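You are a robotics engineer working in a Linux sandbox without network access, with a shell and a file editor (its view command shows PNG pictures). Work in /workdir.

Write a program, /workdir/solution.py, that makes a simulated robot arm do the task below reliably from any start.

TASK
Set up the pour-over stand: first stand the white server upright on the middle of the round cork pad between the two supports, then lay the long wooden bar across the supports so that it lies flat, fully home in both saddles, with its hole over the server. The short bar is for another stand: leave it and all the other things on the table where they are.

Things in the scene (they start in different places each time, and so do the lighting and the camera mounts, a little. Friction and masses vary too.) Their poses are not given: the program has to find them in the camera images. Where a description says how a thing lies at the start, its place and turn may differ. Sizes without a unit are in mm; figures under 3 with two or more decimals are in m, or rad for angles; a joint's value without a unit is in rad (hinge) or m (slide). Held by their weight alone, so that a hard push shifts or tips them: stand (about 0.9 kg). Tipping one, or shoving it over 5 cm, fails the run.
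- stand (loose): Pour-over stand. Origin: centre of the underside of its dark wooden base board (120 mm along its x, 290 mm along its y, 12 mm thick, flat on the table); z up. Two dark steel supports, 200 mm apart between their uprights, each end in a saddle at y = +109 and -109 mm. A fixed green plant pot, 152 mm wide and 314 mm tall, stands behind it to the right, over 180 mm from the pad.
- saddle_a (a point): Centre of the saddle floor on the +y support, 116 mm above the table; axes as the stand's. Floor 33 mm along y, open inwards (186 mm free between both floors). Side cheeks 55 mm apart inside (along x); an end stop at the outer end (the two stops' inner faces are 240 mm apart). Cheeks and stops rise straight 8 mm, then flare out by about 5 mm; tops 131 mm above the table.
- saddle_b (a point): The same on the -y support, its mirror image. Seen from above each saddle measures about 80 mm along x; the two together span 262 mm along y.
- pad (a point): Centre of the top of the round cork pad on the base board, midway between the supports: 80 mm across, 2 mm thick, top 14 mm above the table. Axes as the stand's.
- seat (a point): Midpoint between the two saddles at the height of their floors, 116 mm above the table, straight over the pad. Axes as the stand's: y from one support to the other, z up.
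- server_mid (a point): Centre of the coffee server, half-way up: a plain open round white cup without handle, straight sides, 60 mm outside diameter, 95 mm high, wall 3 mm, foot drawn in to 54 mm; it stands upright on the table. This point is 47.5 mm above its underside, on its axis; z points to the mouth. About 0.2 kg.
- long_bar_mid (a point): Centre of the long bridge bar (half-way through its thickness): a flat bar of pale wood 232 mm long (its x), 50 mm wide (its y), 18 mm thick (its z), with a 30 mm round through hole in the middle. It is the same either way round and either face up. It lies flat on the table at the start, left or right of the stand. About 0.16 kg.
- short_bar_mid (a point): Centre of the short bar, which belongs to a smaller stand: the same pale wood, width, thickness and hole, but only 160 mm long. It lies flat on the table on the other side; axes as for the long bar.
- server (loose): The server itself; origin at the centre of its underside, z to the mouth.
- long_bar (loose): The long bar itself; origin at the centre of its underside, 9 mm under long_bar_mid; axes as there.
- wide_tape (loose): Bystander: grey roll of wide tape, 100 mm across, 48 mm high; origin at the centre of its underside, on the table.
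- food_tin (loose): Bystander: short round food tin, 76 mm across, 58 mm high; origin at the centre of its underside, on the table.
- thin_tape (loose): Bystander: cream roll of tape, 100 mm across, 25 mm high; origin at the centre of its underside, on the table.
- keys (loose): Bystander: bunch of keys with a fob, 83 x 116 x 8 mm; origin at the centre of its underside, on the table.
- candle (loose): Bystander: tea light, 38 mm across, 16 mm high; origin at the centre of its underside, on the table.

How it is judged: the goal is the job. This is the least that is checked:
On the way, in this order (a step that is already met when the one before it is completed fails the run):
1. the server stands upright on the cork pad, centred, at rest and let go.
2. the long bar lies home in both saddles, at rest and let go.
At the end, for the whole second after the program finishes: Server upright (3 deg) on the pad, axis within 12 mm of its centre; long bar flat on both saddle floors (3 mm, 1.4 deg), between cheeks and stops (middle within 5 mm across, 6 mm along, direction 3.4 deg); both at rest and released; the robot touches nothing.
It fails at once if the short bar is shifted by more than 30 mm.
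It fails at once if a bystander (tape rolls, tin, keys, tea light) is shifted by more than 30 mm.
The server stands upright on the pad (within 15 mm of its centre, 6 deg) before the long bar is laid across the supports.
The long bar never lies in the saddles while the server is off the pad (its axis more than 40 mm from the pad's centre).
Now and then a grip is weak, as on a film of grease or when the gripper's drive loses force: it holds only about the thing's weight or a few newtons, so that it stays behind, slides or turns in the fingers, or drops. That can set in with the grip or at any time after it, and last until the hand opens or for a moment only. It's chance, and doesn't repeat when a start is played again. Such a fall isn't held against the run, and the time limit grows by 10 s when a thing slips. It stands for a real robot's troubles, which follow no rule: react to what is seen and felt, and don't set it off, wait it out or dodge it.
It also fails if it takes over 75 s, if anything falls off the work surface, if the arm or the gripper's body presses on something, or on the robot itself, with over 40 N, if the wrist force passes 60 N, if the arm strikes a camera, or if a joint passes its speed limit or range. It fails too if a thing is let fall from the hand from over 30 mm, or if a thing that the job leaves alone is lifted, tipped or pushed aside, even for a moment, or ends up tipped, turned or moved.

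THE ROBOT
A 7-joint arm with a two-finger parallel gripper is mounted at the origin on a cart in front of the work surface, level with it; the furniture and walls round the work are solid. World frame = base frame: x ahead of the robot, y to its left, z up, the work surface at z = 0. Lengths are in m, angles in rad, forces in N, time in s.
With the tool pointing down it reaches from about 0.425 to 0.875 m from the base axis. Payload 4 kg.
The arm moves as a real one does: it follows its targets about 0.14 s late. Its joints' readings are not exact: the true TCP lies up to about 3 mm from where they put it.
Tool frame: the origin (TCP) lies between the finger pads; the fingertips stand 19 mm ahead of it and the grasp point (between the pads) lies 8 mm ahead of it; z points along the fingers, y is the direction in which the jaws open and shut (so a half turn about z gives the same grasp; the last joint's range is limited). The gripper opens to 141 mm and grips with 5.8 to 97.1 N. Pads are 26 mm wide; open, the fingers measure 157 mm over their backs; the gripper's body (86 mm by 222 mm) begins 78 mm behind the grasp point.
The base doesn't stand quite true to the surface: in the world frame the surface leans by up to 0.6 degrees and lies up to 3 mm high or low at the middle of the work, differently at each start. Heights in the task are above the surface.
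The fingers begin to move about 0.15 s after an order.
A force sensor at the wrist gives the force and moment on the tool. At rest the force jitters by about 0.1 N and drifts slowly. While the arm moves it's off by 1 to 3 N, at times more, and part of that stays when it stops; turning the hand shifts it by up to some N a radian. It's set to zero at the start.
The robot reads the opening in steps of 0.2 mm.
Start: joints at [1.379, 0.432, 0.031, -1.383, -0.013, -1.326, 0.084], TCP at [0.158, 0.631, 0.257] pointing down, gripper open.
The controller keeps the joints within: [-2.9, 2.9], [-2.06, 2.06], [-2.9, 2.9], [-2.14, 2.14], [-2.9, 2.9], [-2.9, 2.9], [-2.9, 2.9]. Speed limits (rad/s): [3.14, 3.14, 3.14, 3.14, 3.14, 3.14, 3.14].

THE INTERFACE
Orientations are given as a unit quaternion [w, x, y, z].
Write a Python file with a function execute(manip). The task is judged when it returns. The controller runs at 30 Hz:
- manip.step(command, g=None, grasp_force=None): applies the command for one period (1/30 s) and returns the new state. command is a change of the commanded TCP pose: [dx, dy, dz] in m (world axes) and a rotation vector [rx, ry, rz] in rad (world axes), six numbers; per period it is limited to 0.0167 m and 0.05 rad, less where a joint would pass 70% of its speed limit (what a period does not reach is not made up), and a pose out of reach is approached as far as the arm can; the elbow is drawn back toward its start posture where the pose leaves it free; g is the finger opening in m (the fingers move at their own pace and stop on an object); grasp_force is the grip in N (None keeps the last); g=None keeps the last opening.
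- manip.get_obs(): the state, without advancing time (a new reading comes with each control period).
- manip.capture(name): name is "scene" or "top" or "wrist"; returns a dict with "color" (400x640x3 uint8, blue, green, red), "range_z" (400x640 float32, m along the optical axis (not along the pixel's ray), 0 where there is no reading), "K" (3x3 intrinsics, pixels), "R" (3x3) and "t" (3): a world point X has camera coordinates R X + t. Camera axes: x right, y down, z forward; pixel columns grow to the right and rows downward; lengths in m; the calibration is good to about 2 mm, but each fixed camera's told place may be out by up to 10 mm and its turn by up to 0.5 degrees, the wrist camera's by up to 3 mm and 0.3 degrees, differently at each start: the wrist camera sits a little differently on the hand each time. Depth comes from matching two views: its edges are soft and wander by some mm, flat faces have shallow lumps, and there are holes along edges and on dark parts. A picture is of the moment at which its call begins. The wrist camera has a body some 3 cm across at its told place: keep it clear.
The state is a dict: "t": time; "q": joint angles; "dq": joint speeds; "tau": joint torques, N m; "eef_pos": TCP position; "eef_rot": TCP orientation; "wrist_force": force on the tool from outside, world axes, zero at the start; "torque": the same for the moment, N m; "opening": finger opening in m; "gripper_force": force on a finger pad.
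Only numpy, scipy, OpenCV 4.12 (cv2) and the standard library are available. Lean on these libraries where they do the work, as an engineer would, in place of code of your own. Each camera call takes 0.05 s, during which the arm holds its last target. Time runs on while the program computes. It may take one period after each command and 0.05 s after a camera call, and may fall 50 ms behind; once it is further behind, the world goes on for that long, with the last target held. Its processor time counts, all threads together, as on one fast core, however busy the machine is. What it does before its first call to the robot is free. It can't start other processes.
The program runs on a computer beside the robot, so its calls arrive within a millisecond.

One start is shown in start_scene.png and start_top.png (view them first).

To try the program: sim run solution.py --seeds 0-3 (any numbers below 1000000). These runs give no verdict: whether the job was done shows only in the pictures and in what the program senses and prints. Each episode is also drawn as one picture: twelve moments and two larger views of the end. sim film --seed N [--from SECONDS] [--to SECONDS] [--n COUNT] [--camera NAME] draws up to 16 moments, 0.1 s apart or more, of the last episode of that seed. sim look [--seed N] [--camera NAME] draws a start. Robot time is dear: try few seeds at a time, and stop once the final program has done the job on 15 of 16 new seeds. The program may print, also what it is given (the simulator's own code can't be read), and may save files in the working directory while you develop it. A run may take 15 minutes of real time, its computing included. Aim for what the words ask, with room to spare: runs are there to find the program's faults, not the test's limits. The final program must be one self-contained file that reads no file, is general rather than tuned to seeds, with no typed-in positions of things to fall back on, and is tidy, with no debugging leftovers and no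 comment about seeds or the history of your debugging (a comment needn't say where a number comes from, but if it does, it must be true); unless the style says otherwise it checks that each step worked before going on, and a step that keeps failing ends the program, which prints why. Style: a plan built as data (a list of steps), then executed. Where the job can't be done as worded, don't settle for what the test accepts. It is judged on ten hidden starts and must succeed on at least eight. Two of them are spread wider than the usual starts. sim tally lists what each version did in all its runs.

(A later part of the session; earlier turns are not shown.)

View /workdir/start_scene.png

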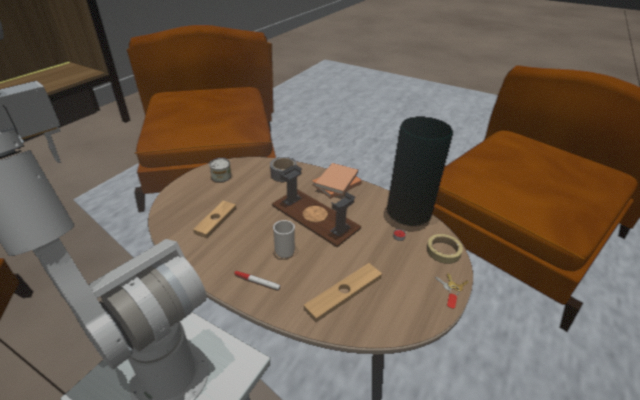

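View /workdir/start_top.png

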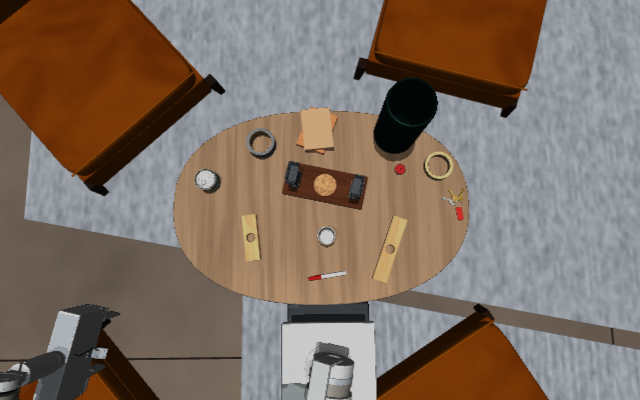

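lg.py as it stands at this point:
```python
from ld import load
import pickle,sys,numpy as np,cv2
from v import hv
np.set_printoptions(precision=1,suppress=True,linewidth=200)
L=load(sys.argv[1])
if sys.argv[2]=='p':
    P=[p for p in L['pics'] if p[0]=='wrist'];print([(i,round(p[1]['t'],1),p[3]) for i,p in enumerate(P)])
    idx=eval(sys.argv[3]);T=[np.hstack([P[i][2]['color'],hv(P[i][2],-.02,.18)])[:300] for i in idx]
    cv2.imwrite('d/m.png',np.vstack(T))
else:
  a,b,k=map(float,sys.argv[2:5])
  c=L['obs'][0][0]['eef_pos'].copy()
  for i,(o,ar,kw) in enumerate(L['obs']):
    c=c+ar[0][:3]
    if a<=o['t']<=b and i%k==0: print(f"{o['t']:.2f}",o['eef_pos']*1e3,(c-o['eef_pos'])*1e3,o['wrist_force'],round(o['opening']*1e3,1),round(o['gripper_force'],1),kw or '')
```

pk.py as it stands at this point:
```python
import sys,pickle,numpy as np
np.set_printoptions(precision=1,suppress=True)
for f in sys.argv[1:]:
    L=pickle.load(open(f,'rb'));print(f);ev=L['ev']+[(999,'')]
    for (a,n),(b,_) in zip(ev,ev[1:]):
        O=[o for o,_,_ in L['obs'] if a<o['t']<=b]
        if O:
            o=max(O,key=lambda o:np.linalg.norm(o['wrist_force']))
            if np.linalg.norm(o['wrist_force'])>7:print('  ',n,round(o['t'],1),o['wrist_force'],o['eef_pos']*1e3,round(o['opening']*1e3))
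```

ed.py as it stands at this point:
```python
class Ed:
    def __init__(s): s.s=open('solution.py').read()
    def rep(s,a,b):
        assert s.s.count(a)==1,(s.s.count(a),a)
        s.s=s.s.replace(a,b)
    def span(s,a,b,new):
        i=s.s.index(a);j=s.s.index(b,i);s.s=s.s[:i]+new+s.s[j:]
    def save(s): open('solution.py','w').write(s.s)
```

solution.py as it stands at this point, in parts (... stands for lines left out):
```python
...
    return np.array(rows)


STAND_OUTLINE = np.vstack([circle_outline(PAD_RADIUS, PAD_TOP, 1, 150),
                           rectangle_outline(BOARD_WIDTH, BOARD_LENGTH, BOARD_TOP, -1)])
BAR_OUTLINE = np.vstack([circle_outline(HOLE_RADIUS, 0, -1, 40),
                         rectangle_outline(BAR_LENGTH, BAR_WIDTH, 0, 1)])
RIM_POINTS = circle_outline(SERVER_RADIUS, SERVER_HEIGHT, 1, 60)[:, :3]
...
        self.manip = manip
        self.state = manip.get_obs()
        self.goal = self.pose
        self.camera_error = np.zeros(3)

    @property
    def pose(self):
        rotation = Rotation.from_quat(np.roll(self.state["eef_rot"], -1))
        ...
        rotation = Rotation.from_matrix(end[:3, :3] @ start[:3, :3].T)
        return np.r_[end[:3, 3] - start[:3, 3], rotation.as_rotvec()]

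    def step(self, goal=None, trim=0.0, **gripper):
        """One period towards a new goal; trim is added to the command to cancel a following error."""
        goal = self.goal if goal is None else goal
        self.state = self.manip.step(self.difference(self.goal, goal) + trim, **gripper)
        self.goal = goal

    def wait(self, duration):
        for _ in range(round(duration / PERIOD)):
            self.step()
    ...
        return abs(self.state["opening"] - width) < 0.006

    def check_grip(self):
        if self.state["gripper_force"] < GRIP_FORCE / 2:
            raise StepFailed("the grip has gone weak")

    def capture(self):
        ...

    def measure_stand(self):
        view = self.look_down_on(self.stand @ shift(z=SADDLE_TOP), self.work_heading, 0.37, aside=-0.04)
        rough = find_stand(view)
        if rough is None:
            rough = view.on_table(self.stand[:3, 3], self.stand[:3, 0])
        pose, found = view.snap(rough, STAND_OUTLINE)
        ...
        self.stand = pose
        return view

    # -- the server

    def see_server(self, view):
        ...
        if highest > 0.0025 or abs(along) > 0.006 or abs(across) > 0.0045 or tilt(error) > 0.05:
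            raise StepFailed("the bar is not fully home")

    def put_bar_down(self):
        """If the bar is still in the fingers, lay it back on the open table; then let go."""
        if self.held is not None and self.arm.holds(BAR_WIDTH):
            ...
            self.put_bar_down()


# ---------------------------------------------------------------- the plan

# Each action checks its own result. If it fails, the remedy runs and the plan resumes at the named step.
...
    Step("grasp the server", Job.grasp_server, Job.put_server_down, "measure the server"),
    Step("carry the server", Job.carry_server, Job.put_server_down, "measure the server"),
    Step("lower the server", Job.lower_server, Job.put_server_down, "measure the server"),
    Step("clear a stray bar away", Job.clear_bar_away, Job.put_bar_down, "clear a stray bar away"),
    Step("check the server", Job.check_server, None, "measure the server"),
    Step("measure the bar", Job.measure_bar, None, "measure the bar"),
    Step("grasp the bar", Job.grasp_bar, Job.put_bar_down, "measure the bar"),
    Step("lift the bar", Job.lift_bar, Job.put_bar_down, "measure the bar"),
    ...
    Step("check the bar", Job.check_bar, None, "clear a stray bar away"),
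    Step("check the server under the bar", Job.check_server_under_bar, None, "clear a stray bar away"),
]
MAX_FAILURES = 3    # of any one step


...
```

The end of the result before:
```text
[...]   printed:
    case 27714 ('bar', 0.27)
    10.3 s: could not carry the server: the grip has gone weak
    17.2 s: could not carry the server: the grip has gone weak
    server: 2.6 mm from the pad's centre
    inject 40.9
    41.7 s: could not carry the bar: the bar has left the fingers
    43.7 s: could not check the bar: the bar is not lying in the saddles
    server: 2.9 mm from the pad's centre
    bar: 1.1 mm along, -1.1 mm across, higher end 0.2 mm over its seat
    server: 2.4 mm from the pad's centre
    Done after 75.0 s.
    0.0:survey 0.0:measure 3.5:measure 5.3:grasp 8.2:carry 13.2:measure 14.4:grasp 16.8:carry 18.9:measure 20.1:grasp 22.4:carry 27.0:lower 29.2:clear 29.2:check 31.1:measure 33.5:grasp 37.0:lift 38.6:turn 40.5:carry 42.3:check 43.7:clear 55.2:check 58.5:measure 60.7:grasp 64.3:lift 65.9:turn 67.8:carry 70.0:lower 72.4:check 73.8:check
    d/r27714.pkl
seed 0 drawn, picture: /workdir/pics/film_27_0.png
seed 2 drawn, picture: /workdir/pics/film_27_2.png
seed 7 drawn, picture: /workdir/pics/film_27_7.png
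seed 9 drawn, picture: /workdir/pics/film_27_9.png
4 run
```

```bash
cd /workdir; python3 lg.py d/r28790.pkl 38.2 41.5 3; echo; python3 lg.py d/r27714.pkl 9.8 12.6 3; echo; python3 lg.py d/r27714.pkl 16.4 18.2 3;  sim film --seed 7 --from 37 --to 43 --n 16 --camera wrist; python3 pk.py d/r27714.pkl d/r28528.pkl d/r29505.pkl
```

View /workdir/pics/part_5_7.png

View /workdir/pics/film_27_7.png

```text
38.28 [554.9 224.4  39.8] [ 0.8 -5.2 -4.5] [-0.1  0.2 -0.4] 73.9 0.0 
38.38 [555.  220.7  36.7] [ 0.6 -2.4 -2.5] [-0.   0.3 -0.6] 73.9 0.0 
38.48 [555.1 218.3  34.9] [ 0.5 -0.  -0.7] [-0.1  0.3 -0.9] 73.9 0.0 
38.58 [555.6 216.8  34.5] [-0.1  1.4 -0.4] [ 0.1  0.3 -0.8] 73.9 0.0 
38.68 [555.8 216.   34.4] [-0.2  2.2 -0.2] [ 0.1  0.2 -0.4] 73.9 0.0 
38.78 [555.7 215.6  34.3] [-0.2  3.5  0.5] [ 0.1  0.3 -0.6] 73.9 0.0 
38.88 [555.5 215.7  34.4] [0.  3.5 0.4] [ 0.1  0.4 -0.6] 73.9 0.0 
38.98 [555.1 216.1  34.6] [0.4 3.1 0.2] [-0.1  0.4 -0.7] 73.9 0.0 
39.08 [554.5 216.8  34.6] [1.  2.3 0.2] [ 0.1  0.3 -0.7] 73.9 0.0 
39.18 [554.1 217.8  34.5] [1.4 1.4 0.2] [-0.   0.3 -0.4] 73.9 0.0 
39.28 [554.1 219.1  34.7] [1.4 0.1 0.1] [-0.   0.3 -0.5] 73.9 0.0 
39.38 [554.2 219.7  34.7] [ 1.3 -0.6  0.1] [-0.2  0.6 -0.6] 73.9 0.0 
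39.48 [554.8 218.9  34.9] [ 0.8  0.3 -0.1] [ 0.1  0.2 -0.6] 73.9 0.0 
39.58 [555.1 218.5  35. ] [ 1.1 -0.7 -0.1] [-0.3  0.3 -0.7] 73.9 0.0 
39.68 [555.4 218.   35. ] [ 0.8 -0.3 -0.1] [-0.1  0.1 -0.6] 73.9 0.0 
39.78 [555.6 217.4  35.1] [ 0.5  0.3 -0.2] [-0.1  0.1 -0.5] 73.9 0.0 
39.88 [555.8 217.   35.1] [ 0.2  0.  -1. ] [-0.3  0.4 -0.5] 73.9 0.0 
39.98 [556.3 216.5  34.6] [-0.4 -0.6 -1.8] [-0.1  0.3 -0.6] 73.9 0.0 
40.08 [557.1 216.2  33.8] [-1.3 -1.3 -2.3] [-0.1  0.3 -0.4] 73.9 0.0 
40.18 [557.1 215.2  32.7] [-1.3 -0.6 -1.6] [-0.1  0.8 -0.6] 73.9 0.0 
40.28 [556.5 214.   31.7] [-0.8  0.5 -0.7] [-0.1  0.4 -0.7] 73.9 0.0 
40.38 [556.3 213.4  31.5] [-0.5  1.1 -0.4] [-0.1  0.1 -0.7] 73.9 0.0 {'g': 0.0, 'grasp_force': 40.0}
40.48 [556.  213.4  31.4] [-0.3  1.2 -0.3] [ 0.   0.3 -0.6] 73.9 0.0 
40.58 [555.8 213.4  31.3] [-0.1  1.1 -0.3] [-0.1  0.4 -0.7] 67.2 0.0 
40.68 [555.7 213.5  31.2] [ 0.1  1.1 -0.2] [-0.1  0.3 -0.7] 54.1 0.0 
40.78 [555.6 213.5  31.2] [ 0.2  1.1 -0.2] [ 0.   0.5 -0.5] 49.6 40.0 
40.88 [555.6 213.4  31.3] [0.2 1.2 0.3] [ 0.1  0.6 -0.4] 49.6 40.0 
40.98 [555.3 213.4  31.3] [0.4 1.1 7. ] [-0.   0.4 -1. ] 49.9 4.7 
41.08 [554.3 212.8  32.8] [ 1.5  1.7 18.7] [-0.3  0.2 -3. ] 49.9 4.4 
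41.18 [553.5 211.8  44.1] [ 2.3  2.7 25.5] [-0.6  0.3 -1.7] 47.7 0.7 
41.28 [554.6 212.2  62. ] [ 1.2  2.4 14.4] [-0.2 -0.2  1. ] 19.4 0.0 
41.38 [556.1 213.   73.6] [-0.3  1.5  2.8] [0.6 0.2 0.9] 2.6 0.0 
41.48 [555.5 213.3  75.6] [0.3 1.2 0.8] [-0.1  0.4 -0.5] 0.5 0.0 

9.83 [489.1 124.1 107.7] [  0.1 -12.   -7. ] [-0.6 -1.6 -2. ] 58.7 40.0 
9.93 [493.8 113.5 107.2] [  2.3 -16.   -6.6] [-1.2 -1.2 -1.8] 58.7 40.0 
10.08 [501.4  98.  106.7] [  1.7 -14.9  -6.1] [-1.6 -1.  -1.8] 58.4 12.3 
10.18 [506.1  87.8 106.4] [-3.1 -4.7 -5.8] [-0.3 -0.3 -2.3] 58.2 40.0 
10.28 [508.4  79.1 106.6] [-5.3  4.  -6. ] [-0.7 -2.9 -1.9] 58.2 40.0 
10.38 [507.6  81.5 106.3] [-4.5  1.6 -5.8] [-0.9 -0.5 -2.5] 58.2 40.0 
10.48 [507.4  85.  106.2] [-4.4 -1.9 -5.6] [-1.1 -0.5 -2. ] 58.2 40.0 
10.58 [508.   85.1 106.1] [-4.9 -2.  -6.1] [-0.8 -1.  -1.8] 58.2 40.0 
10.68 [508.2  84.6 106. ] [-5.1 -1.5 -7.9] [-1.  -1.1 -1.9] 58.2 40.0 
10.78 [509.3  84.3 105.7] [-6.2 -1.2 -9.3] [-1.  -1.2 -2.1] 58.2 40.0 
10.88 [510.1  84.1 104.1] [-7.  -1.  -9.5] [-0.5 -1.1 -1.8] 58.2 40.0 
10.98 [509.4  83.7 101.9] [-6.3 -0.6 -9. ] [-0.8 -0.9 -2. ] 58.2 40.0 
11.08 [508.8  83.3  99.6] [-5.8 -0.2 -8.6] [-1.1 -0.8 -1.9] 58.2 40.0 
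11.18 [508.6  83.2  97.6] [-5.5 -0.1 -8.3] [-0.9 -1.  -2.1] 58.2 40.0 
11.28 [508.4  83.1  95.7] [-5.3 -0.  -8.2] [-0.7 -1.  -2. ] 58.2 40.0 
11.38 [508.3  83.1  93.9] [-5.3 -0.  -8.2] [-0.9 -1.2 -2.1] 58.2 40.0 
11.48 [508.3  83.2  92. ] [-5.2 -0.1 -8.1] [-0.9 -1.2 -1.8] 58.2 40.0 
11.58 [508.2  83.1  90.2] [-5.2 -0.  -8.1] [-0.9 -1.1 -1.9] 58.2 40.0 
11.68 [508.2  83.2  88.4] [-5.1 -0.1 -8.1] [-1.3 -1.1 -2.2] 58.2 40.0 
11.78 [508.2  83.1  86.6] [-5.1 -0.  -8.1] [-1.  -0.9 -2.1] 58.2 40.0 
11.88 [508.2  83.2  84.9] [-5.2 -0.1 -8.1] [-1.  -0.9 -2. ] 58.2 40.0 
11.98 [508.2  83.1  83. ] [-5.1 -0.  -8. ] [-0.7 -1.  -1.9] 58.2 40.0 
12.08 [508.1  83.1  81.8] [-5.  -0.  -8.6] [-1.3 -0.5  4.8] 58.2 40.0 
12.18 [508.1  83.2  81.7] [-5.7  0.4 -4.9] [-2.8 -0.  13.1] 58.2 40.0 
12.28 [508.   83.2  81.7] [-5.6  0.4 -4.9] [-1.7 -0.1 11.2] 58.2 40.0 
12.38 [507.8  83.4  80.9] [-5.4  0.2 -4.1] [-0.7 -0.7 -2.3] 61.3 0.0 
12.48 [507.6  83.4  80.8] [-5.2  0.2 -4. ] [-1.1 -0.7 -1.8] 73.6 0.0 
12.58 [507.9  83.4  80.8] [-5.4  0.1 -4. ] [-0.6 -0.9 -1.1] 86.6 0.0 

16.43 [507.5  83.9  77. ] [-5.1 -0.2 -5.8] [-1.  -1.  -0.5] 86.9 0.0 
16.53 [507.5  83.9  77. ] [-5.1 -0.1 -5.8] [-1.  -1.  -0.5] 74.6 0.0 
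16.63 [507.5  83.9  76.9] [-5.1 -0.2 -5.7] [-1.  -1.  -0.5] 60.6 0.0 
16.73 [507.6  83.9  77. ] [-5.2 -0.2 -5.8] [-1.1 -0.9  0.3] 58.2 40.0 
16.83 [507.6  83.8  77. ] [-5.2 -0.1 -5.8] [-1.1 -1.2  0.8] 58.2 39.9 
17.03 [507.6  83.9  76.9] [-5.2 -0.2 -5.5] [-0.8 -1.3 -0.1] 58.4 5.5 
17.13 [507.7  83.9  76.9] [-5.3 -0.2 -5.5] [-0.8 -1.5 -0. ] 58.4 5.5 
17.23 [507.6  84.   76.9] [-5.2 -0.2 -5.4] [-0.9 -1.4 -0.2] 58.4 5.5 
17.33 [507.6  83.9  76.9] [-5.2 -0.2 -5.5] [-1.  -1.3 -0.1] 58.4 5.5 
17.43 [507.7  84.   76.9] [-5.3 -0.3 -5.4] [-0.9 -1.3  0.1] 58.4 5.5 
17.53 [507.6  83.9  76.8] [-5.2 -0.2 -6.9] [-0.8 -1.3  0.1] 58.4 5.5 
17.63 [507.7  83.9  76.4] [-5.3 -0.2 -7.9] [-0.7 -1.2  0.3] 58.4 5.5 
17.73 [507.6  83.9  75.1] [-5.2 -0.2 -6.7] [-0.8 -1.   0.1] 58.4 5.5 
17.83 [507.6  83.9  74.5] [-5.2 -0.1 -6.1] [-0.8 -1.1  0.1] 58.4 5.5 
17.93 [507.6  83.9  74.3] [-5.2 -0.1 -5.9] [-0.8 -1.   0.2] 58.4 5.5 
18.03 [507.5  83.9  74.2] [-5.1 -0.2 -5.8] [-0.9 -0.8 -0.3] 59.0 0.0 
18.13 [507.5  83.9  74.1] [-5.1 -0.1 -5.7] [-0.9 -1.  -0.5] 69.3 0.0 
picture: /workdir/pics/part_5_7.png
d/r27714.pkl
   carry the server 12.2 [-2.8 -0.  13.1] [508.1  83.2  81.7] 58
   lower the server 28.1 [-0.2 -0.4  9.9] [627.7  -9.5  91.1] 58
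   clear a stray bar away 54.2 [-3.4  2.5 25.9] [ 322.6 -233.5   26. ] 50
   lower the bar 71.4 [-2.2  0.3  7.1] [626.1  -9.9 140.8] 50
d/r28528.pkl
   lower the server 13.3 [0.7 1.8 8.3] [596.3  75.8  94.1] 60
   clear a stray bar away 40.5 [ 1.6  0.  21. ] [ 420.6 -332.9   26.2] 50
   lower the bar 60.4 [-0.6  1.   7.4] [596.   76.1 144.9] 50
d/r29505.pkl
   lower the server 13.1 [-4.8  1.6 16.8] [589.5  74.4  89.4] 60
```

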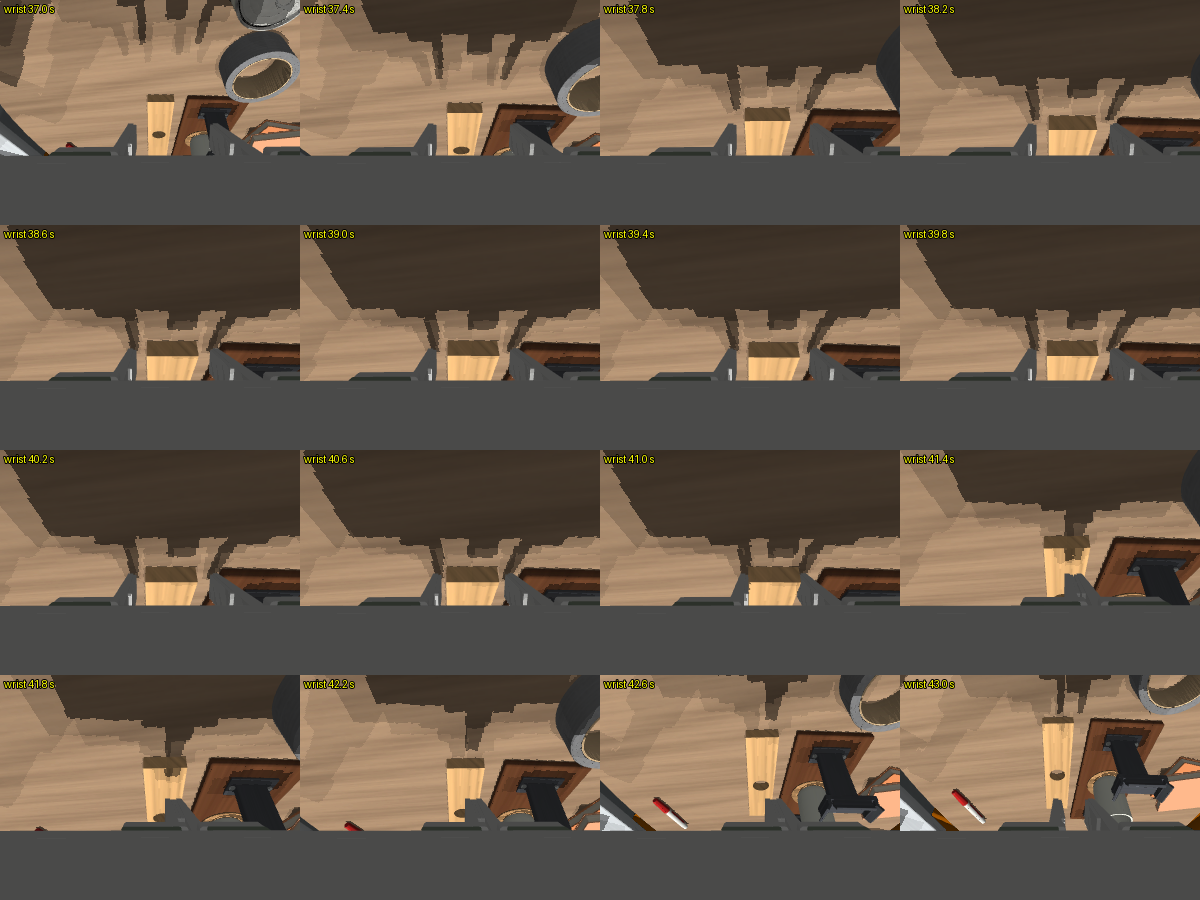

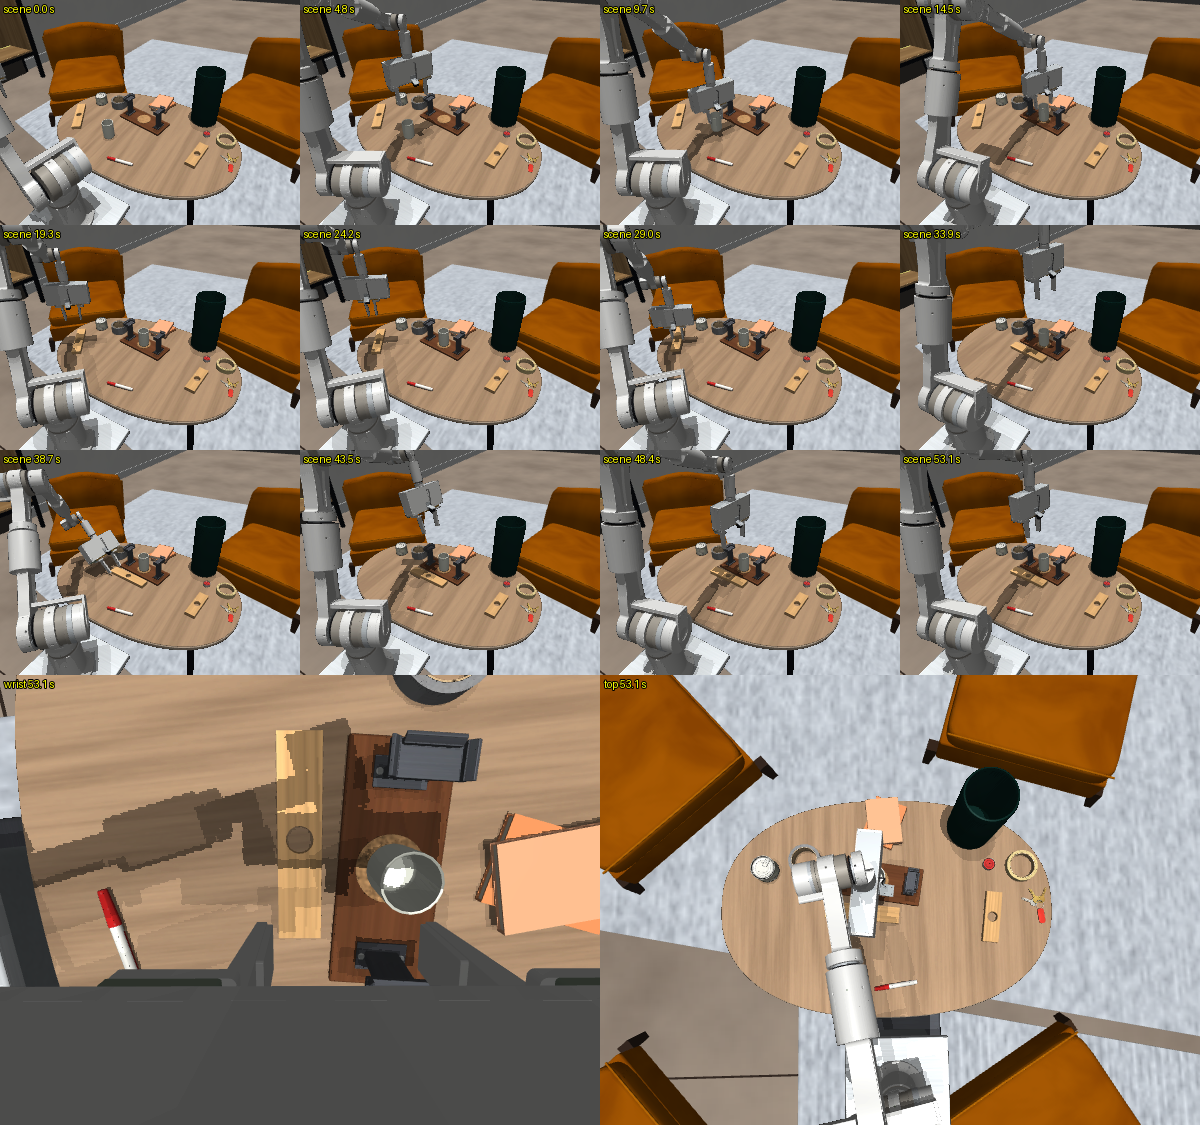

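```bash
cd /workdir; rm d/r*.pkl*; python3 - <<'E'
from ed import Ed
e=Ed()
e.span("    def put_bar_down","# ---------------------------------------------------------------- the plan",'''    def take_bar_home(self):
        home = self.bar_home
        if np.linalg.norm((self.bar - home)[:2, 3]) > 0.01:
            self.move_bar(self.clear_of_saddles(self.bar), speed=0.3, guarded=False)
            self.move_bar(self.clear_of_saddles(home))
        if self.bar[2, 3] > home[2, 3] + 0.015:
            self.move_bar(shift(z=0.015) @ home, speed=0.25)

    def set_bar_down(self):
        if self.held is not None and self.arm.holds(BAR_WIDTH):
            self.arm.come_to_rest()
            self.bar = self.arm.pose @ self.held
            self.arm.press_on(DOWN, max(self.bar[2, 3] - self.bar_home[2, 3], 0) + 0.004)
        self.release(BAR_OPENING)

    def put_bar_back(self):
        """After a mishap: if the bar is still in the fingers, lay it back on the open table."""
        if self.held is not None and self.arm.holds(BAR_WIDTH):
            try:
                self.take_bar_home()
            except StepFailed as failure:
                print(f"while laying the bar back: {failure}")
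        self.set_bar_down()

    def clear_bar_away(self):
        """Take a bar that has come to lie on or against the stand back to the open table."""
        if self.bar_home is None:
            return
        self.measure_bar()
        if self.bar_is_stray():
            self.grasp_bar(furthest=0.1)
            self.take_bar_home()
            self.set_bar_down()


''')
e.s=e.s.replace("Job.put_bar_down","Job.put_bar_back")
e.rep('Job.grasp_bar, Job.put_bar_back, "measure the bar")','Job.grasp_bar, Job.put_bar_back, "clear a stray bar away")')
e.rep("MAX_FAILURES = 3 ","MAX_FAILURES = 5 ")
e.rep('''        self.camera_error = np.zeros(3)
''','''        self.camera_error = np.zeros(3)
        self.last_firm_grip = 0.0       # time
''')
e.rep('''**gripper)
        self.goal = goal
''','''**gripper)
        self.goal = goal
        if self.state["gripper_force"] > GRIP_FORCE / 2:
            self.last_firm_grip = self.state["t"]
''')
e.rep('''        if self.state["gripper_force"] < GRIP_FORCE / 2:
            raise''','''        if self.state["gripper_force"] < GRIP_FORCE / 2 and self.state["t"] - self.last_firm_grip > 0.15:
            raise''')
e.span("        rough = find_stand(view)\n","    # -- the server",'''        known = view.on_table(self.stand[:3, 3], self.stand[:3, 0])
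        guesses = [find_stand(view)] + [known @ shift(x, y) for x, y in product((0, -0.011, 0.011), repeat=2)]
        for guess in guesses:
            if guess is not None:
                pose, found = view.snap(guess, STAND_OUTLINE)
                if found.sum() >= 90 and found[:len(PAD_OUTLINE)].sum() >= 20:
                    self.stand = pose
                    return view
        raise StepFailed("the stand's edges are not clear")

''')
e.span("STAND_OUTLINE =","BAR_OUTLINE =",'''PAD_OUTLINE = circle_outline(PAD_RADIUS, PAD_TOP, 1, 150)
STAND_OUTLINE = np.vstack([PAD_OUTLINE, rectangle_outline(BOARD_WIDTH, BOARD_LENGTH, BOARD_TOP, -1)])
''')
e.save()
E
cat solution.py
```

```text
"""Set up the pour-over stand: the server on the cork pad, then the long bar in the saddles.

The fixed cameras give rough places. The wrist camera gives the exact ones, and it also measures
the part in the fingers, so that the error of its mount cancels between part and target.
Poses are 4x4 matrices in the world frame; lengths are in m, angles in rad, forces in N.
"""
from collections import namedtuple
from itertools import chain, product

import cv2
import numpy as np
from scipy.optimize import least_squares
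from scipy.spatial.distance import cdist
from scipy.spatial.transform import Rotation

# The things.
BOARD_WIDTH, BOARD_LENGTH, BOARD_TOP = 0.120, 0.290, 0.012
PAD_RADIUS, PAD_TOP = 0.040, 0.014
SADDLE_INNER, SADDLE_OUTER, SADDLE_HALF_WIDTH = 0.093, 0.131, 0.040
SEAT_HEIGHT, SADDLE_TOP = 0.116, 0.131
SERVER_RADIUS, SERVER_WALL, SERVER_HEIGHT = 0.030, 0.003, 0.095
BAR_LENGTH, BAR_WIDTH, BAR_THICKNESS, HOLE_RADIUS = 0.232, 0.050, 0.018, 0.015

# The robot.
PERIOD = 1 / 30
FINGERTIP = 0.019                   # ahead of the TCP
FINGER_HALF_WIDTH, FINGER_THICKNESS = 0.013, 0.008
BODY_FRONT, BODY_HALF_SIZE = -0.070, (0.043, 0.111)
CAMERA_RADIUS = 0.03                # with a margin
FULL_OPENING = 0.141
MIN_REACH = 0.43
MAX_TWIST = np.radians(150)         # of the hand from the radial direction

# How the work is done.
GRIP_FORCE = 40.0
SERVER_OPENING, BAR_OPENING = 0.090, 0.074
SERVER_GRASP_HEIGHT = 0.078         # TCP above the server's underside
SERVER_CARRY_HEIGHT = 0.026         # underside above the table: low, so that a slip cannot topple it
BAR_GRASP_DEPTH = 0.0135            # fingertips below the bar's top face
BAR_CARRY_HEIGHT = 0.166            # top face above the table
TRAVEL_HEIGHT = 0.19                # TCP, with the hand empty
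CREEP_SPEED = 0.018
TOUCH_FORCE, BUMP_FORCE = 3.5, 9.0


class StepFailed(Exception):
    """A step did not work; the message says why."""


# ---------------------------------------------------------------- geometry

def make_pose(position=(0, 0, 0), rotation=np.eye(3)):
    pose = np.eye(4)
    pose[:3, :3], pose[:3, 3] = rotation, position
    return pose


def shift(x=0.0, y=0.0, z=0.0):
    return make_pose((x, y, z))


def turn(axis, angle):
    return make_pose(rotation=Rotation.from_euler(axis, angle).as_matrix())


POINT_DOWN = turn("x", np.pi)


def hand_over(x, y, z, hand_heading):
    return shift(x, y, z) @ turn("z", hand_heading) @ POINT_DOWN


def frame(origin, z_axis, x_hint):
    """The pose with this origin and z axis whose x axis is nearest to x_hint."""
    z = np.asarray(z_axis) / np.linalg.norm(z_axis)
    y = np.cross(z, x_hint)
    y /= np.linalg.norm(y)
    return make_pose(origin, np.column_stack([np.cross(y, z), y, z]))


def to_world(pose, points):
    return np.asarray(points) @ pose[:3, :3].T + pose[:3, 3]


def to_local(pose, points):
    return (np.asarray(points) - pose[:3, 3]) @ pose[:3, :3]


def relative(base, pose):
    return np.linalg.inv(base) @ pose


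def wrap(angle):
    return (angle + np.pi) % (2 * np.pi) - np.pi


def heading(pose):
    return np.arctan2(pose[1, 0], pose[0, 0])


def azimuth(pose):
    return np.arctan2(pose[1, 3], pose[0, 3])


def twist(pose):
    """Turn of a pose from the radial direction: about what the last joint has to supply."""
    return wrap(heading(pose) - azimuth(pose))


def tilt(pose):
    return np.arccos(min(abs(pose[2, 2]), 1.0))


def at_height(pose, z):
    return shift(z=z - pose[2, 3]) @ pose


def within_reach(pose):
    """The pose, pushed outwards if it is too near the robot's base."""
    xy = pose[:2, 3]
    return shift(*xy * max(MIN_REACH / np.linalg.norm(xy) - 1, 0)) @ pose


def nearest_flip(pose, wanted_heading):
    """Of a pose and its half turn about z, the one the wrist can take that is nearer a heading."""
    options = [p for p in (pose, pose @ turn("z", np.pi)) if abs(twist(p)) < MAX_TWIST]
    return min(options, key=lambda p: abs(azimuth(p) + twist(p) - wanted_heading))


def grid(*spans, step=0.006):
    """Points filling the box given by one (low, high) span per axis."""
    axes = [np.linspace(low, high, int(np.ceil((high - low) / step)) + 1) for low, high in spans]
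    return np.stack(np.meshgrid(*axes), -1).reshape(-1, len(spans))


def principal_frame(points):
    """Pose at the points' centre with x along their longest extent and z, upwards, along the shortest."""
    centre = points.mean(0)
    _, axes = np.linalg.eigh(np.cov((points - centre).T))
    return frame(centre, axes[:, 0] * np.copysign(1, axes[2, 0]), axes[:, 2])


# ---------------------------------------------------------------- outlines of the things

# An outline is an array of rows (x, y, z, nx, ny): edge points, with normals towards the darker side.

def circle_outline(radius, z, sign, count):
    angle = np.linspace(0, 2 * np.pi, count, endpoint=False)
    radial = np.column_stack([np.cos(angle), np.sin(angle)])
    return np.column_stack([radius * radial, np.full(count, z), sign * radial])


def rectangle_outline(size_x, size_y, z, sign):
    rows = []
    for side in (-1, 1):
        rows += [(side * size_x / 2, y, z, side * sign, 0)
                 for y, in grid((0.004 - size_y / 2, size_y / 2 - 0.004), step=0.004)]
        rows += [(x, side * size_y / 2, z, 0, side * sign)
                 for x, in grid((0.004 - size_x / 2, size_x / 2 - 0.004), step=0.004)]
    return np.array(rows)


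PAD_OUTLINE = circle_outline(PAD_RADIUS, PAD_TOP, 1, 150)
STAND_OUTLINE = np.vstack([PAD_OUTLINE, rectangle_outline(BOARD_WIDTH, BOARD_LENGTH, BOARD_TOP, -1)])
BAR_OUTLINE = np.vstack([circle_outline(HOLE_RADIUS, 0, -1, 40),
                         rectangle_outline(BAR_LENGTH, BAR_WIDTH, 0, 1)])
RIM_POINTS = circle_outline(SERVER_RADIUS, SERVER_HEIGHT, 1, 60)[:, :3]
SADDLE_POINTS = np.vstack([
    grid((-SADDLE_HALF_WIDTH, SADDLE_HALF_WIDTH), (SADDLE_INNER, SADDLE_OUTER),
         (SEAT_HEIGHT - 0.01, SADDLE_TOP), step=0.01) * (1, side, 1) for side in (-1, 1)])


# ---------------------------------------------------------------- seeing

class View:
    """One picture, with its depth as world points and as heights above the table."""

    def __init__(self, picture, hand=None):
        self.colour, self.depth = picture["color"], picture["range_z"]
        self.K, self.R, self.t = picture["K"], picture["R"], picture["t"]
        self.eye = -self.R.T @ self.t
        self.hand = hand
        self.points = self.unproject(picture, np.s_[:, :])
        x, y = self.points[..., 0], self.points[..., 1]
        self.valid = (self.depth > 0) & (x > 0.25) & (x < 1.0) & (abs(y) < 0.6)
        self.plane = self.height = None

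    @staticmethod
    def unproject(picture, window):
        K, depth = picture["K"], picture["range_z"]
        u = ((np.arange(depth.shape[1]) - K[0, 2]) / K[0, 0])[None, window[1]]
        v = ((np.arange(depth.shape[0]) - K[1, 2]) / K[1, 1])[window[0], None]
        z = depth[window]
        in_camera = np.dstack([u * z, v * z, z]).astype(np.float32)
        R, t = picture["R"], picture["t"]
        return cv2.transform(in_camera, np.column_stack([R.T, -R.T @ t]))

    def level(self):
        """Fit the table plane, and mask out the hand and the smeared depth round it."""
        if self.hand is not None:
            near = (self.depth > 0) & (self.depth < 0.21)
            self.valid &= cv2.dilate(near.astype(np.uint8), np.ones((11, 11))) == 0
        sample = self.points[::4, ::4][self.valid[::4, ::4]].astype(float)
        sample = sample[abs(sample[:, 2]) < 0.04]
        if len(sample) < 200:
            raise StepFailed("the table is not in view")
        design = np.column_stack([sample[:, :2], np.ones(len(sample))])
        self.plane = np.array([0, 0, np.percentile(sample[:, 2], 35)])
        for band in (0.008, 0.006, 0.004, 0.003, 0.003):
            close = abs(design @ self.plane - sample[:, 2]) < band
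            self.plane = np.linalg.lstsq(design[close], sample[close, 2], rcond=None)[0]
        a, b, c = self.plane.astype(np.float32)
        self.height = self.points[..., 2] - a * self.points[..., 0] - b * self.points[..., 1] - c
        return self

    def on_table(self, point, x_hint=(1, 0, 0)):
        """Pose on the table, square to it, under a point."""
        a, b, c = self.plane
        normal = np.array([-a, -b, 1.0])
        above = point[2] - a * point[0] - b * point[1] - c
        return frame(point - above * normal, normal, x_hint)

    def between(self, low, high):
        return self.valid & (self.height > low) & (self.height < high)

    def blobs(self, mask, min_area):
        """The points of each connected part of a mask that covers at least min_area."""
        count, labels, stats, _ = cv2.connectedComponentsWithStats(mask.astype(np.uint8), connectivity=4)
        for label in range(1, count):
            left, top, width, height, pixels = stats[label]
            if pixels >= 12:
                box = np.s_[top:top + height, left:left + width]
                inside = (labels[box] == label) & (self.depth[box] > 0)
                if np.sum((self.depth[box][inside] / self.K[0, 0]) ** 2) >= min_area:
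                    yield self.points[box][inside].astype(float)

    def sample(self, image, points, interpolation=cv2.INTER_LINEAR):
        """An image's values (0 outside it) where a 2D array of points appears, and their depths."""
        in_camera = (points @ self.R.T + self.t) @ self.K.T
        pixels = (in_camera[..., :2] / in_camera[..., 2:]).astype(np.float32)
        return cv2.remap(image, pixels, None, interpolation), in_camera[..., 2]

    def snap(self, pose, outline):
        """Slide and turn a pose in its own plane until its outline lies on the picture's edges.

        Returns the pose and a mask of the outline's points that found their edge.
        """
        blue, green, _ = cv2.split(cv2.log(self.colour.astype(np.float32) + 10))
        paleness = cv2.GaussianBlur(2 * green - blue, (0, 0), 0.8)
        normal = np.column_stack([outline[:, 3:], np.zeros(len(outline))])
        lever = (outline[:, 0] * normal[:, 1] - outline[:, 1] * normal[:, 0]) / 0.1
        design = np.column_stack([normal[:, :2], lever])
        for reach in (0.007, 0.004, 0.0025):
            steps = np.linspace(-reach, reach, 41)
            probes = to_world(pose, outline[:, None, :3] + steps[:, None] * normal[:, None])
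            profile, expected = self.sample(paleness, probes)
            depth, _ = self.sample(self.depth, probes, cv2.INTER_NEAREST)
            hidden = ((depth > 0) & (depth < expected - 0.012)) | (profile == 0)
            drop = -np.gradient(profile, steps, axis=1)
            offset = steps[drop.argmax(1)]
            seen = ~hidden.any(1) & (drop.max(1) > 30) & (abs(offset) < reach)
            if seen.sum() < 10:
                return pose, np.zeros(len(outline), bool)
            A, b = np.vstack([design[seen], 0.5 * np.eye(3)]), np.r_[offset[seen], 0, 0, 0]
            move = least_squares(lambda m: A @ m - b * 1000, np.zeros(3), lambda m: A.copy(),
                                 loss="soft_l1", f_scale=0.3, xtol=1e-3).x / 1000
            pose = pose @ shift(*move[:2]) @ turn("z", move[2] / 0.1)
        return pose, seen & (abs(offset - design @ move) < 0.001)


def find_stand(view):
    """Rough pose of the stand from its two saddles, or None."""
    mask = cv2.morphologyEx(view.between(0.1, 1.0).astype(np.uint8), cv2.MORPH_CLOSE, np.ones((3, 3)))
    saddles = []
    for points in view.blobs(mask, 0.0008):
        local = to_local(view.on_table(points.mean(0)), points)
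        points = points[local[:, 2] > 0.1]
        if len(points) and np.percentile(local[:, 2], 90) < SADDLE_TOP + 0.015:
            saddles.append(points.mean(0))
    pairs = [(abs(np.linalg.norm(a - b) - SADDLE_INNER - SADDLE_OUTER), a, b)
             for a, b in product(saddles, saddles) if a[1] > b[1]]
    misfit, a, b = min(pairs, key=lambda pair: pair[0], default=(np.inf, None, None))
    return view.on_table((a + b) / 2, np.cross(a - b, (0, 0, 1))) if misfit < 0.025 else None


def find_server(view):
    """Rough pose of the upright server, or None: a ring of its size and height with nothing round it."""
    cell, size = 0.004, 400

    def footprint(low, high):
        cells = np.round(view.points[view.between(low, high)][:, :2] / cell).astype(int) + (0, size // 2)
        image = np.zeros((size, size), np.float32)
        image[cells[:, 0], cells[:, 1]] = 1
        return image

    radius = np.hypot(*np.mgrid[-12:13, -12:13]) * cell
    ring = np.select([abs(radius - 0.028) < 0.006, radius < 0.014, radius > 0.040], [1.0, -1.0, -0.5])
    score = (cv2.filter2D(footprint(0.067, 0.112), -1, ring)
             - cv2.filter2D(footprint(0.116, 1.0), -1, (radius < 0.040) * 2.0))
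    row, column = np.unravel_index(score.argmax(), score.shape)
    if score[row, column] < 12:
        return None
    return view.on_table(np.array([row * cell, (column - size // 2) * cell, 0.0]))


def fit_server(points, eye, guess):
    """Pose of the server (centre of its underside) from the points near a guess, or None."""
    pose = guess
    for margin in (0.016, 0.006):
        local = to_local(pose, points)
        radius = np.hypot(local[:, 0], local[:, 1])
        wall = local[(abs(radius - SERVER_RADIUS) < margin) & (local[:, 2] > 0.03) & (local[:, 2] < 0.125)]
        if len(wall) < 150:
            return None
        wall = wall[::len(wall) // 600 + 1]
        outside = np.sum(wall[:, :2] * (to_local(pose, eye) - wall)[:, :2], 1) > 0
        wanted = SERVER_RADIUS - SERVER_WALL * ~outside
        middle = SERVER_HEIGHT * 0.75

        def misfit(p):
            axis = p[:2] + np.outer(wall[:, 2] - middle, p[2:])
            return np.linalg.norm(wall[:, :2] - axis, axis=1) - wanted

        fit = least_squares(misfit, np.zeros(4), loss="cauchy", f_scale=0.001, x_scale=(1, 1, 30, 30),
                            xtol=1e-3)
        rim = np.percentile(wall[:, 2], 98)
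        pose = pose @ frame((*fit.x[:2], middle), (*fit.x[2:], 1), (1, 0, 0)) @ shift(z=rim - middle - SERVER_HEIGHT)
    return pose if np.median(abs(fit.fun)) < 0.002 else None


def find_bar(view):
    """Rough pose of the long bar (centre of its top face), or None: a smooth strip of its size."""
    known = view.valid.astype(np.float32)
    weight = cv2.GaussianBlur(known, (0, 0), 1.0)
    height = cv2.GaussianBlur(view.height * known, (0, 0), 1.0) / np.maximum(weight, 1e-3)
    rise = cv2.magnitude(cv2.Sobel(height, -1, 1, 0), cv2.Sobel(height, -1, 0, 1)) / 8
    steepest = 0.7 if view.hand is None else 1.1
    smooth = rise < steepest * view.depth / view.K[0, 0]
    best, best_misfit = None, 0.03
    raised = view.between(0.010, 0.2)
    wooden = view.colour[..., 2] > 1.2 * view.colour[..., 0]
    for points in chain(view.blobs(raised & smooth & wooden, 0.004), view.blobs(raised, 0.004)):
        pose = principal_frame(points)
        low, high = np.percentile(to_local(pose, points), (0.5, 99.5), axis=0)
< truncated lines 345-668 >
...:2, 240:520:2]).reshape(-1, 3)
        local = to_local(self.arm.pose, points)
        clear_of_fingers = (local[:, 0] > FINGER_HALF_WIDTH + 0.004) | (abs(local[:, 1]) < 0.02)
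        return local[clear_of_fingers & (abs(local[:, 2]) < 0.06) & (np.hypot(*local[:, :2].T) < 0.05)]

    def grasp_server(self):
        place = self.jaws_along(*self.server_route()[:2])
        upright = frame(self.server[:3, 3], self.server[:3, 2] if tilt(self.server) > 0.12 else place[:3, 2],
                        place[:3, 0])
        grasp = upright @ shift(z=SERVER_GRASP_HEIGHT) @ POINT_DOWN
        self.arm.open(SERVER_OPENING, wait=False)
        self.arm.move(grasp @ shift(z=-0.055))
        self.arm.move(grasp, speed=0.15)
        self.arm.settle()
        self.arm.close()
        if not self.arm.holds(2 * SERVER_RADIUS):
            raise StepFailed("the fingers did not close on the server")
        expected = shift(z=SERVER_GRASP_HEIGHT) @ POINT_DOWN
        seen = fit_server(self.held_server(), self.eye_in_hand, expected)
        if seen is None:
            raise StepFailed("the server is not seen between the fingers")
        centre = to_world(seen, (0, 0, SERVER_GRASP_HEIGHT))
        self.held = shift(*centre[:2]) @ expected

    def carry_server(self):
        """Carry the server just above the table, jaws along the way, watching it for slip."""
        def rim_and_front():
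            points = self.held_server()
            if len(points) < 100 or not self.arm.holds(2 * SERVER_RADIUS):
                raise StepFailed("the server has left the fingers")
            return np.array([np.percentile(points[:, 2], 5), np.median(points[:, 0])])

        reference, last_look = rim_and_front(), self.arm.state["t"]

        def watch():
            nonlocal last_look
            self.arm.check_grip()
            if self.arm.state["t"] - last_look > 0.17:
                last_look = self.arm.state["t"]
                if np.abs(rim_and_front() - reference).max() > 0.004:
                    raise StepFailed("the server slips")

        route = self.server_route()
        for leg, (start, end) in enumerate(zip(route, route[1:])):
            hand = self.jaws_along(start, end) @ shift(z=SERVER_CARRY_HEIGHT) @ np.linalg.inv(self.held)
            self.arm.move(hand, speed=0.15, guarded=leg > 0, watch=watch)
            self.arm.move(shift(*end - start) @ hand, speed=0.2, watch=watch)
        self.arm.settle()
        last_look = 0.0
        watch()

    def lower_server(self):
        above_pad = relative(self.stand, self.arm.pose @ self.held)[2, 3] - PAD_TOP
        self.arm.press_on(DOWN, above_pad + 0.006)
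        self.release(SERVER_OPENING)

    def judge_server(self, server):
        if server is None:
            raise StepFailed("the server is not standing near the pad")
        self.server = server
        on_stand = relative(self.stand, server)
        miss = np.hypot(*to_world(on_stand, (0, 0, SERVER_HEIGHT * 0.75))[:2])
        print(f"server: {miss * 1000:.1f} mm from the pad's centre")
        if miss > 0.007 or tilt(on_stand) > 0.1:
            raise StepFailed("the server is not upright on the middle of the pad")

    def check_server(self):
        self.judge_server(self.see_server(self.measure_stand()))

    def check_server_under_bar(self):
        view = self.look_down_on(self.server, self.work_heading, 0.28, aside=-0.14)
        wall = view.points[view.between(0.02, PAD_TOP + SERVER_HEIGHT - 0.003)]
        self.judge_server(fit_server(wall, view.eye, self.stand @ shift(z=PAD_TOP)))

    def put_server_down(self):
        """After a mishap: stand the server where it is, but not across the board's edge."""
        if self.held is not None and self.arm.holds(2 * SERVER_RADIUS):
            x, y, _ = to_local(self.stand, (self.arm.pose @ self.held)[:3, 3])
            outside = abs(x) - BOARD_WIDTH / 2
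            if -0.012 < outside < SERVER_RADIUS + 0.008 and abs(y) < BOARD_LENGTH / 2 + SERVER_RADIUS:
                back = np.sign(x) * (SERVER_RADIUS + 0.008 - outside) * self.stand[:3, 0]
                self.arm.move(shift(*back) @ self.arm.goal, speed=0.1, guarded=False)
            self.arm.wait(0.2)
            self.server = self.arm.pose @ self.held
            self.arm.press_on(DOWN, max(self.server[2, 3] - self.stand[2, 3], 0) + 0.003)
        self.release(SERVER_OPENING)

    def release(self, opening):
        """Let go and back away. Fingers that have shut on nothing stay shut until they are clear."""
        if self.arm.state["opening"] > 0.045:
            self.arm.open(opening)
        self.held = None
        self.arm.move(self.arm.goal @ shift(z=-0.045), speed=0.3, guarded=False)

    # -- the bar

    def see_bar(self, view):
        rough = find_bar(view)
        return None if rough is None else fit_bar(view, rough)

    def bar_is_stray(self):
        on_stand = relative(self.stand, self.bar)
        return np.hypot(*on_stand[:2, 3]) < 0.23 or tilt(on_stand) > 0.05

    def measure_bar(self):
        for _ in range(2):
            rough = nearest_flip(self.bar, self.work_heading)
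            view = self.look_down_on(rough, heading(rough), rough[2, 3] + 0.24)
            bar = self.see_bar(view)
            if bar is not None:
                break
            self.bar = self.search(find_bar, "long bar")
        else:
            raise StepFailed("the long bar does not show in the wrist camera")
        self.bar = nearest_flip(bar, heading(rough))
        if self.bar_home is None or not self.bar_is_stray():
            self.bar_home = self.bar
        points = view.points[::2, ::2][view.between(0.007, 0.33)[::2, ::2]]
        own = np.all(abs(to_local(bar, points)) < (BAR_LENGTH / 2 + 0.008, BAR_WIDTH / 2 + 0.008, 0.03), axis=1)
        self.obstacles = np.vstack([points[~own], self.tall_points,
                                    to_world(self.stand, SADDLE_POINTS), to_world(self.server, RIM_POINTS)])

    def bar_grasp(self, furthest):
        """The grasp nearest to a square one at the bar's middle that leaves the hand room."""
        choices = product(np.linspace(-furthest, furthest, 9), np.radians((0, 20, -20, 40, -40)))
        for along, lean in sorted(choices, key=lambda c: abs(c[0]) + 0.15 * abs(c[1])):
            depth = BAR_GRASP_DEPTH - FINGER_HALF_WIDTH * abs(np.sin(lean))
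            grasp = self.bar @ shift(along, 0, -depth) @ turn("y", lean) @ shift(z=FINGERTIP) @ POINT_DOWN
            reachable = np.hypot(*to_world(grasp, (0, 0, -0.3))[:2]) > MIN_REACH - 0.03
            if (reachable and tilt(grasp) < 0.8
                    and not hand_collides(grasp, BAR_OPENING, self.eye_in_hand, self.obstacles)):
                return grasp
        raise StepFailed("there is no room for the hand at the long bar")

    def grasp_bar(self, furthest=0.06):
        """Take the bar across its width, by default so near its middle that the fingers clear the saddles."""
        grasp = self.bar_grasp(furthest)
        run_in = max((TRAVEL_HEIGHT - grasp[2, 3]) / np.cos(tilt(grasp)), 0.05)
        self.arm.open(BAR_OPENING, wait=False)
        self.arm.move(grasp @ shift(z=-run_in))
        self.arm.open(BAR_OPENING)
        self.arm.move(grasp @ shift(z=-0.03), speed=0.35)
        self.arm.move(grasp @ shift(z=-0.005), speed=0.12)
        self.arm.settle()
        if self.arm.press_on(grasp[:3, 2], 0.005):
            self.arm.move(self.arm.goal @ shift(z=-0.0015))
        self.arm.close()
        if not self.arm.holds(BAR_WIDTH):
            raise StepFailed("the fingers did not close on the bar")
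        self.held = relative(self.arm.pose, self.bar)

    def track_bar(self):
        if not self.arm.holds(BAR_WIDTH):
            raise StepFailed("the bar has left the fingers")
        self.bar = self.arm.pose @ self.held

    def measure_held_bar(self):
        """Measure the bar in the hand anew; returns how far its ends have moved there."""
        self.track_bar()
        held = fit_held_bar(self.arm.view(), self.held)
        if held is None:
            raise StepFailed("the bar has slipped out of place in the fingers")
        ends = [(BAR_LENGTH / 2, 0, 0), (-BAR_LENGTH / 2, 0, 0)]
        moved = np.linalg.norm(to_world(held, ends) - to_world(self.held, ends), axis=1).max()
        self.held = held
        return moved

    def move_bar(self, pose, speed=0.4, guarded=True):
        self.arm.move(pose @ np.linalg.inv(self.held), speed, guarded, watch=self.track_bar)

    def lift_bar(self):
        self.measure_held_bar()
        self.arm.check_grip()
        self.move_bar(shift(z=0.022) @ self.bar, speed=0.15, guarded=False)
        self.arm.wait(0.1)
        if self.measure_held_bar() > 0.005:
            raise StepFailed("the bar slips as it is lifted")
        self.arm.check_grip()
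        self.move_bar(self.clear_of_saddles(self.bar))

    def clear_of_saddles(self, bar):
        """A pose of the bar, raised until its lower end can pass over the stand."""
        height = self.stand[2, 3] + BAR_CARRY_HEIGHT + BAR_LENGTH / 2 * abs(bar[2, 0])
        return at_height(bar, max(height, bar[2, 3]))

    def over_seat(self, height):
        """Pose of the bar in line with the saddles, its top face at a height above the table."""
        return nearest_flip(self.stand @ shift(z=height) @ turn("z", np.pi / 2), self.work_heading)

    def turn_bar(self):
        """Bring the bar into line with the saddles while it is still over the open table."""
        hover = self.over_seat(BAR_CARRY_HEIGHT)
        away = (self.bar[:3, 3] - hover[:3, 3]) * (1, 1, 0)
        self.move_bar(within_reach(shift(*away * min(0.29 / np.linalg.norm(away), 1)) @ hover))
        self.measure_held_bar()
        self.arm.check_grip()

    def carry_bar(self):
        self.move_bar(self.over_seat(BAR_CARRY_HEIGHT))
        for _ in range(3):
            self.move_bar(self.over_seat(SADDLE_TOP + BAR_THICKNESS + 0.006), speed=0.15)
            self.arm.settle()
            if self.measure_held_bar() < 0.0015:
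                return
        raise StepFailed("the bar keeps moving in the fingers")

    def lower_bar(self):
        seated = SEAT_HEIGHT + BAR_THICKNESS
        self.arm.press_on(DOWN, relative(self.stand, self.bar)[2, 3] - seated + 0.004)
        self.bar = self.arm.pose @ self.held
        if relative(self.stand, self.bar)[2, 3] - seated > 0.010:
            raise StepFailed("the bar catches on top of a saddle")
        self.release(BAR_OPENING)

    def check_bar(self):
        view = self.measure_stand()
        guess = self.over_seat(SEAT_HEIGHT + BAR_THICKNESS)
        bar = fit_bar(view, guess)
        self.bar = next(pose for pose in (find_bar(view), self.bar) if pose is not None)
        if bar is None:
            raise StepFailed("the bar is not lying in the saddles")
        error = relative(guess, bar)
        along, across, _ = error[:3, 3]
        highest = to_world(error, [(BAR_LENGTH / 2, 0, 0), (-BAR_LENGTH / 2, 0, 0)])[:, 2].max()
        print(f"bar: {along * 1000:.1f} mm along, {across * 1000:.1f} mm across, "
              f"higher end {highest * 1000:.1f} mm over its seat")
        if highest > 0.0025 or abs(along) > 0.006 or abs(across) > 0.0045 or tilt(error) > 0.05:
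            raise StepFailed("the bar is not fully home")

    def take_bar_home(self):
        home = self.bar_home
        if np.linalg.norm((self.bar - home)[:2, 3]) > 0.01:
            self.move_bar(self.clear_of_saddles(self.bar), speed=0.3, guarded=False)
            self.move_bar(self.clear_of_saddles(home))
        if self.bar[2, 3] > home[2, 3] + 0.015:
            self.move_bar(shift(z=0.015) @ home, speed=0.25)

    def set_bar_down(self):
        if self.held is not None and self.arm.holds(BAR_WIDTH):
            self.arm.come_to_rest()
            self.bar = self.arm.pose @ self.held
            self.arm.press_on(DOWN, max(self.bar[2, 3] - self.bar_home[2, 3], 0) + 0.004)
        self.release(BAR_OPENING)

    def put_bar_back(self):
        """After a mishap: if the bar is still in the fingers, lay it back on the open table."""
        if self.held is not None and self.arm.holds(BAR_WIDTH):
            try:
                self.take_bar_home()
            except StepFailed as failure:
                print(f"while laying the bar back: {failure}")
        self.set_bar_down()

    def clear_bar_away(self):
        """Take a bar that has come to lie on or against the stand back to the open table."""
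        if self.bar_home is None:
            return
        self.measure_bar()
        if self.bar_is_stray():
            self.grasp_bar(furthest=0.1)
            self.take_bar_home()
            self.set_bar_down()


# ---------------------------------------------------------------- the plan

# Each action checks its own result. If it fails, the remedy runs and the plan resumes at the named step.
Step = namedtuple("Step", "name action remedy resume")

PLAN = [
    Step("survey the table", Job.survey, None, "survey the table"),
    Step("measure the stand", Job.measure_stand, None, "survey the table"),
    Step("measure the server", Job.measure_server, None, "measure the server"),
    Step("grasp the server", Job.grasp_server, Job.put_server_down, "measure the server"),
    Step("carry the server", Job.carry_server, Job.put_server_down, "measure the server"),
    Step("lower the server", Job.lower_server, Job.put_server_down, "measure the server"),
    Step("clear a stray bar away", Job.clear_bar_away, Job.put_bar_back, "clear a stray bar away"),
    Step("check the server", Job.check_server, None, "measure the server"),
    Step("measure the bar", Job.measure_bar, None, "measure the bar"),
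    Step("grasp the bar", Job.grasp_bar, Job.put_bar_back, "clear a stray bar away"),
    Step("lift the bar", Job.lift_bar, Job.put_bar_back, "measure the bar"),
    Step("turn the bar", Job.turn_bar, Job.put_bar_back, "measure the bar"),
    Step("carry the bar", Job.carry_bar, Job.put_bar_back, "check the bar"),
    Step("lower the bar", Job.lower_bar, Job.put_bar_back, "check the bar"),
    Step("check the bar", Job.check_bar, None, "clear a stray bar away"),
    Step("check the server under the bar", Job.check_server_under_bar, None, "clear a stray bar away"),
]
MAX_FAILURES = 5    # of any one step


def execute(manip):
    job = Job(manip)
    names = [step.name for step in PLAN]
    failures = dict.fromkeys(names, 0)
    index = 0
    while index < len(PLAN):
        step = PLAN[index]
        try:
            step.action(job)
            index += 1
        except StepFailed as failure:
            print(f"{job.arm.state['t']:.1f} s: could not {step.name}: {failure}")
            failures[step.name] += 1
            if step.remedy:
                step.remedy(job)
            if failures[step.name] >= MAX_FAILURES:
                print(f"Stopped: '{step.name}' failed {MAX_FAILURES} times.")
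                return
            index = names.index(step.resume)
    print(f"Done after {job.arm.state['t']:.1f} s.")
```

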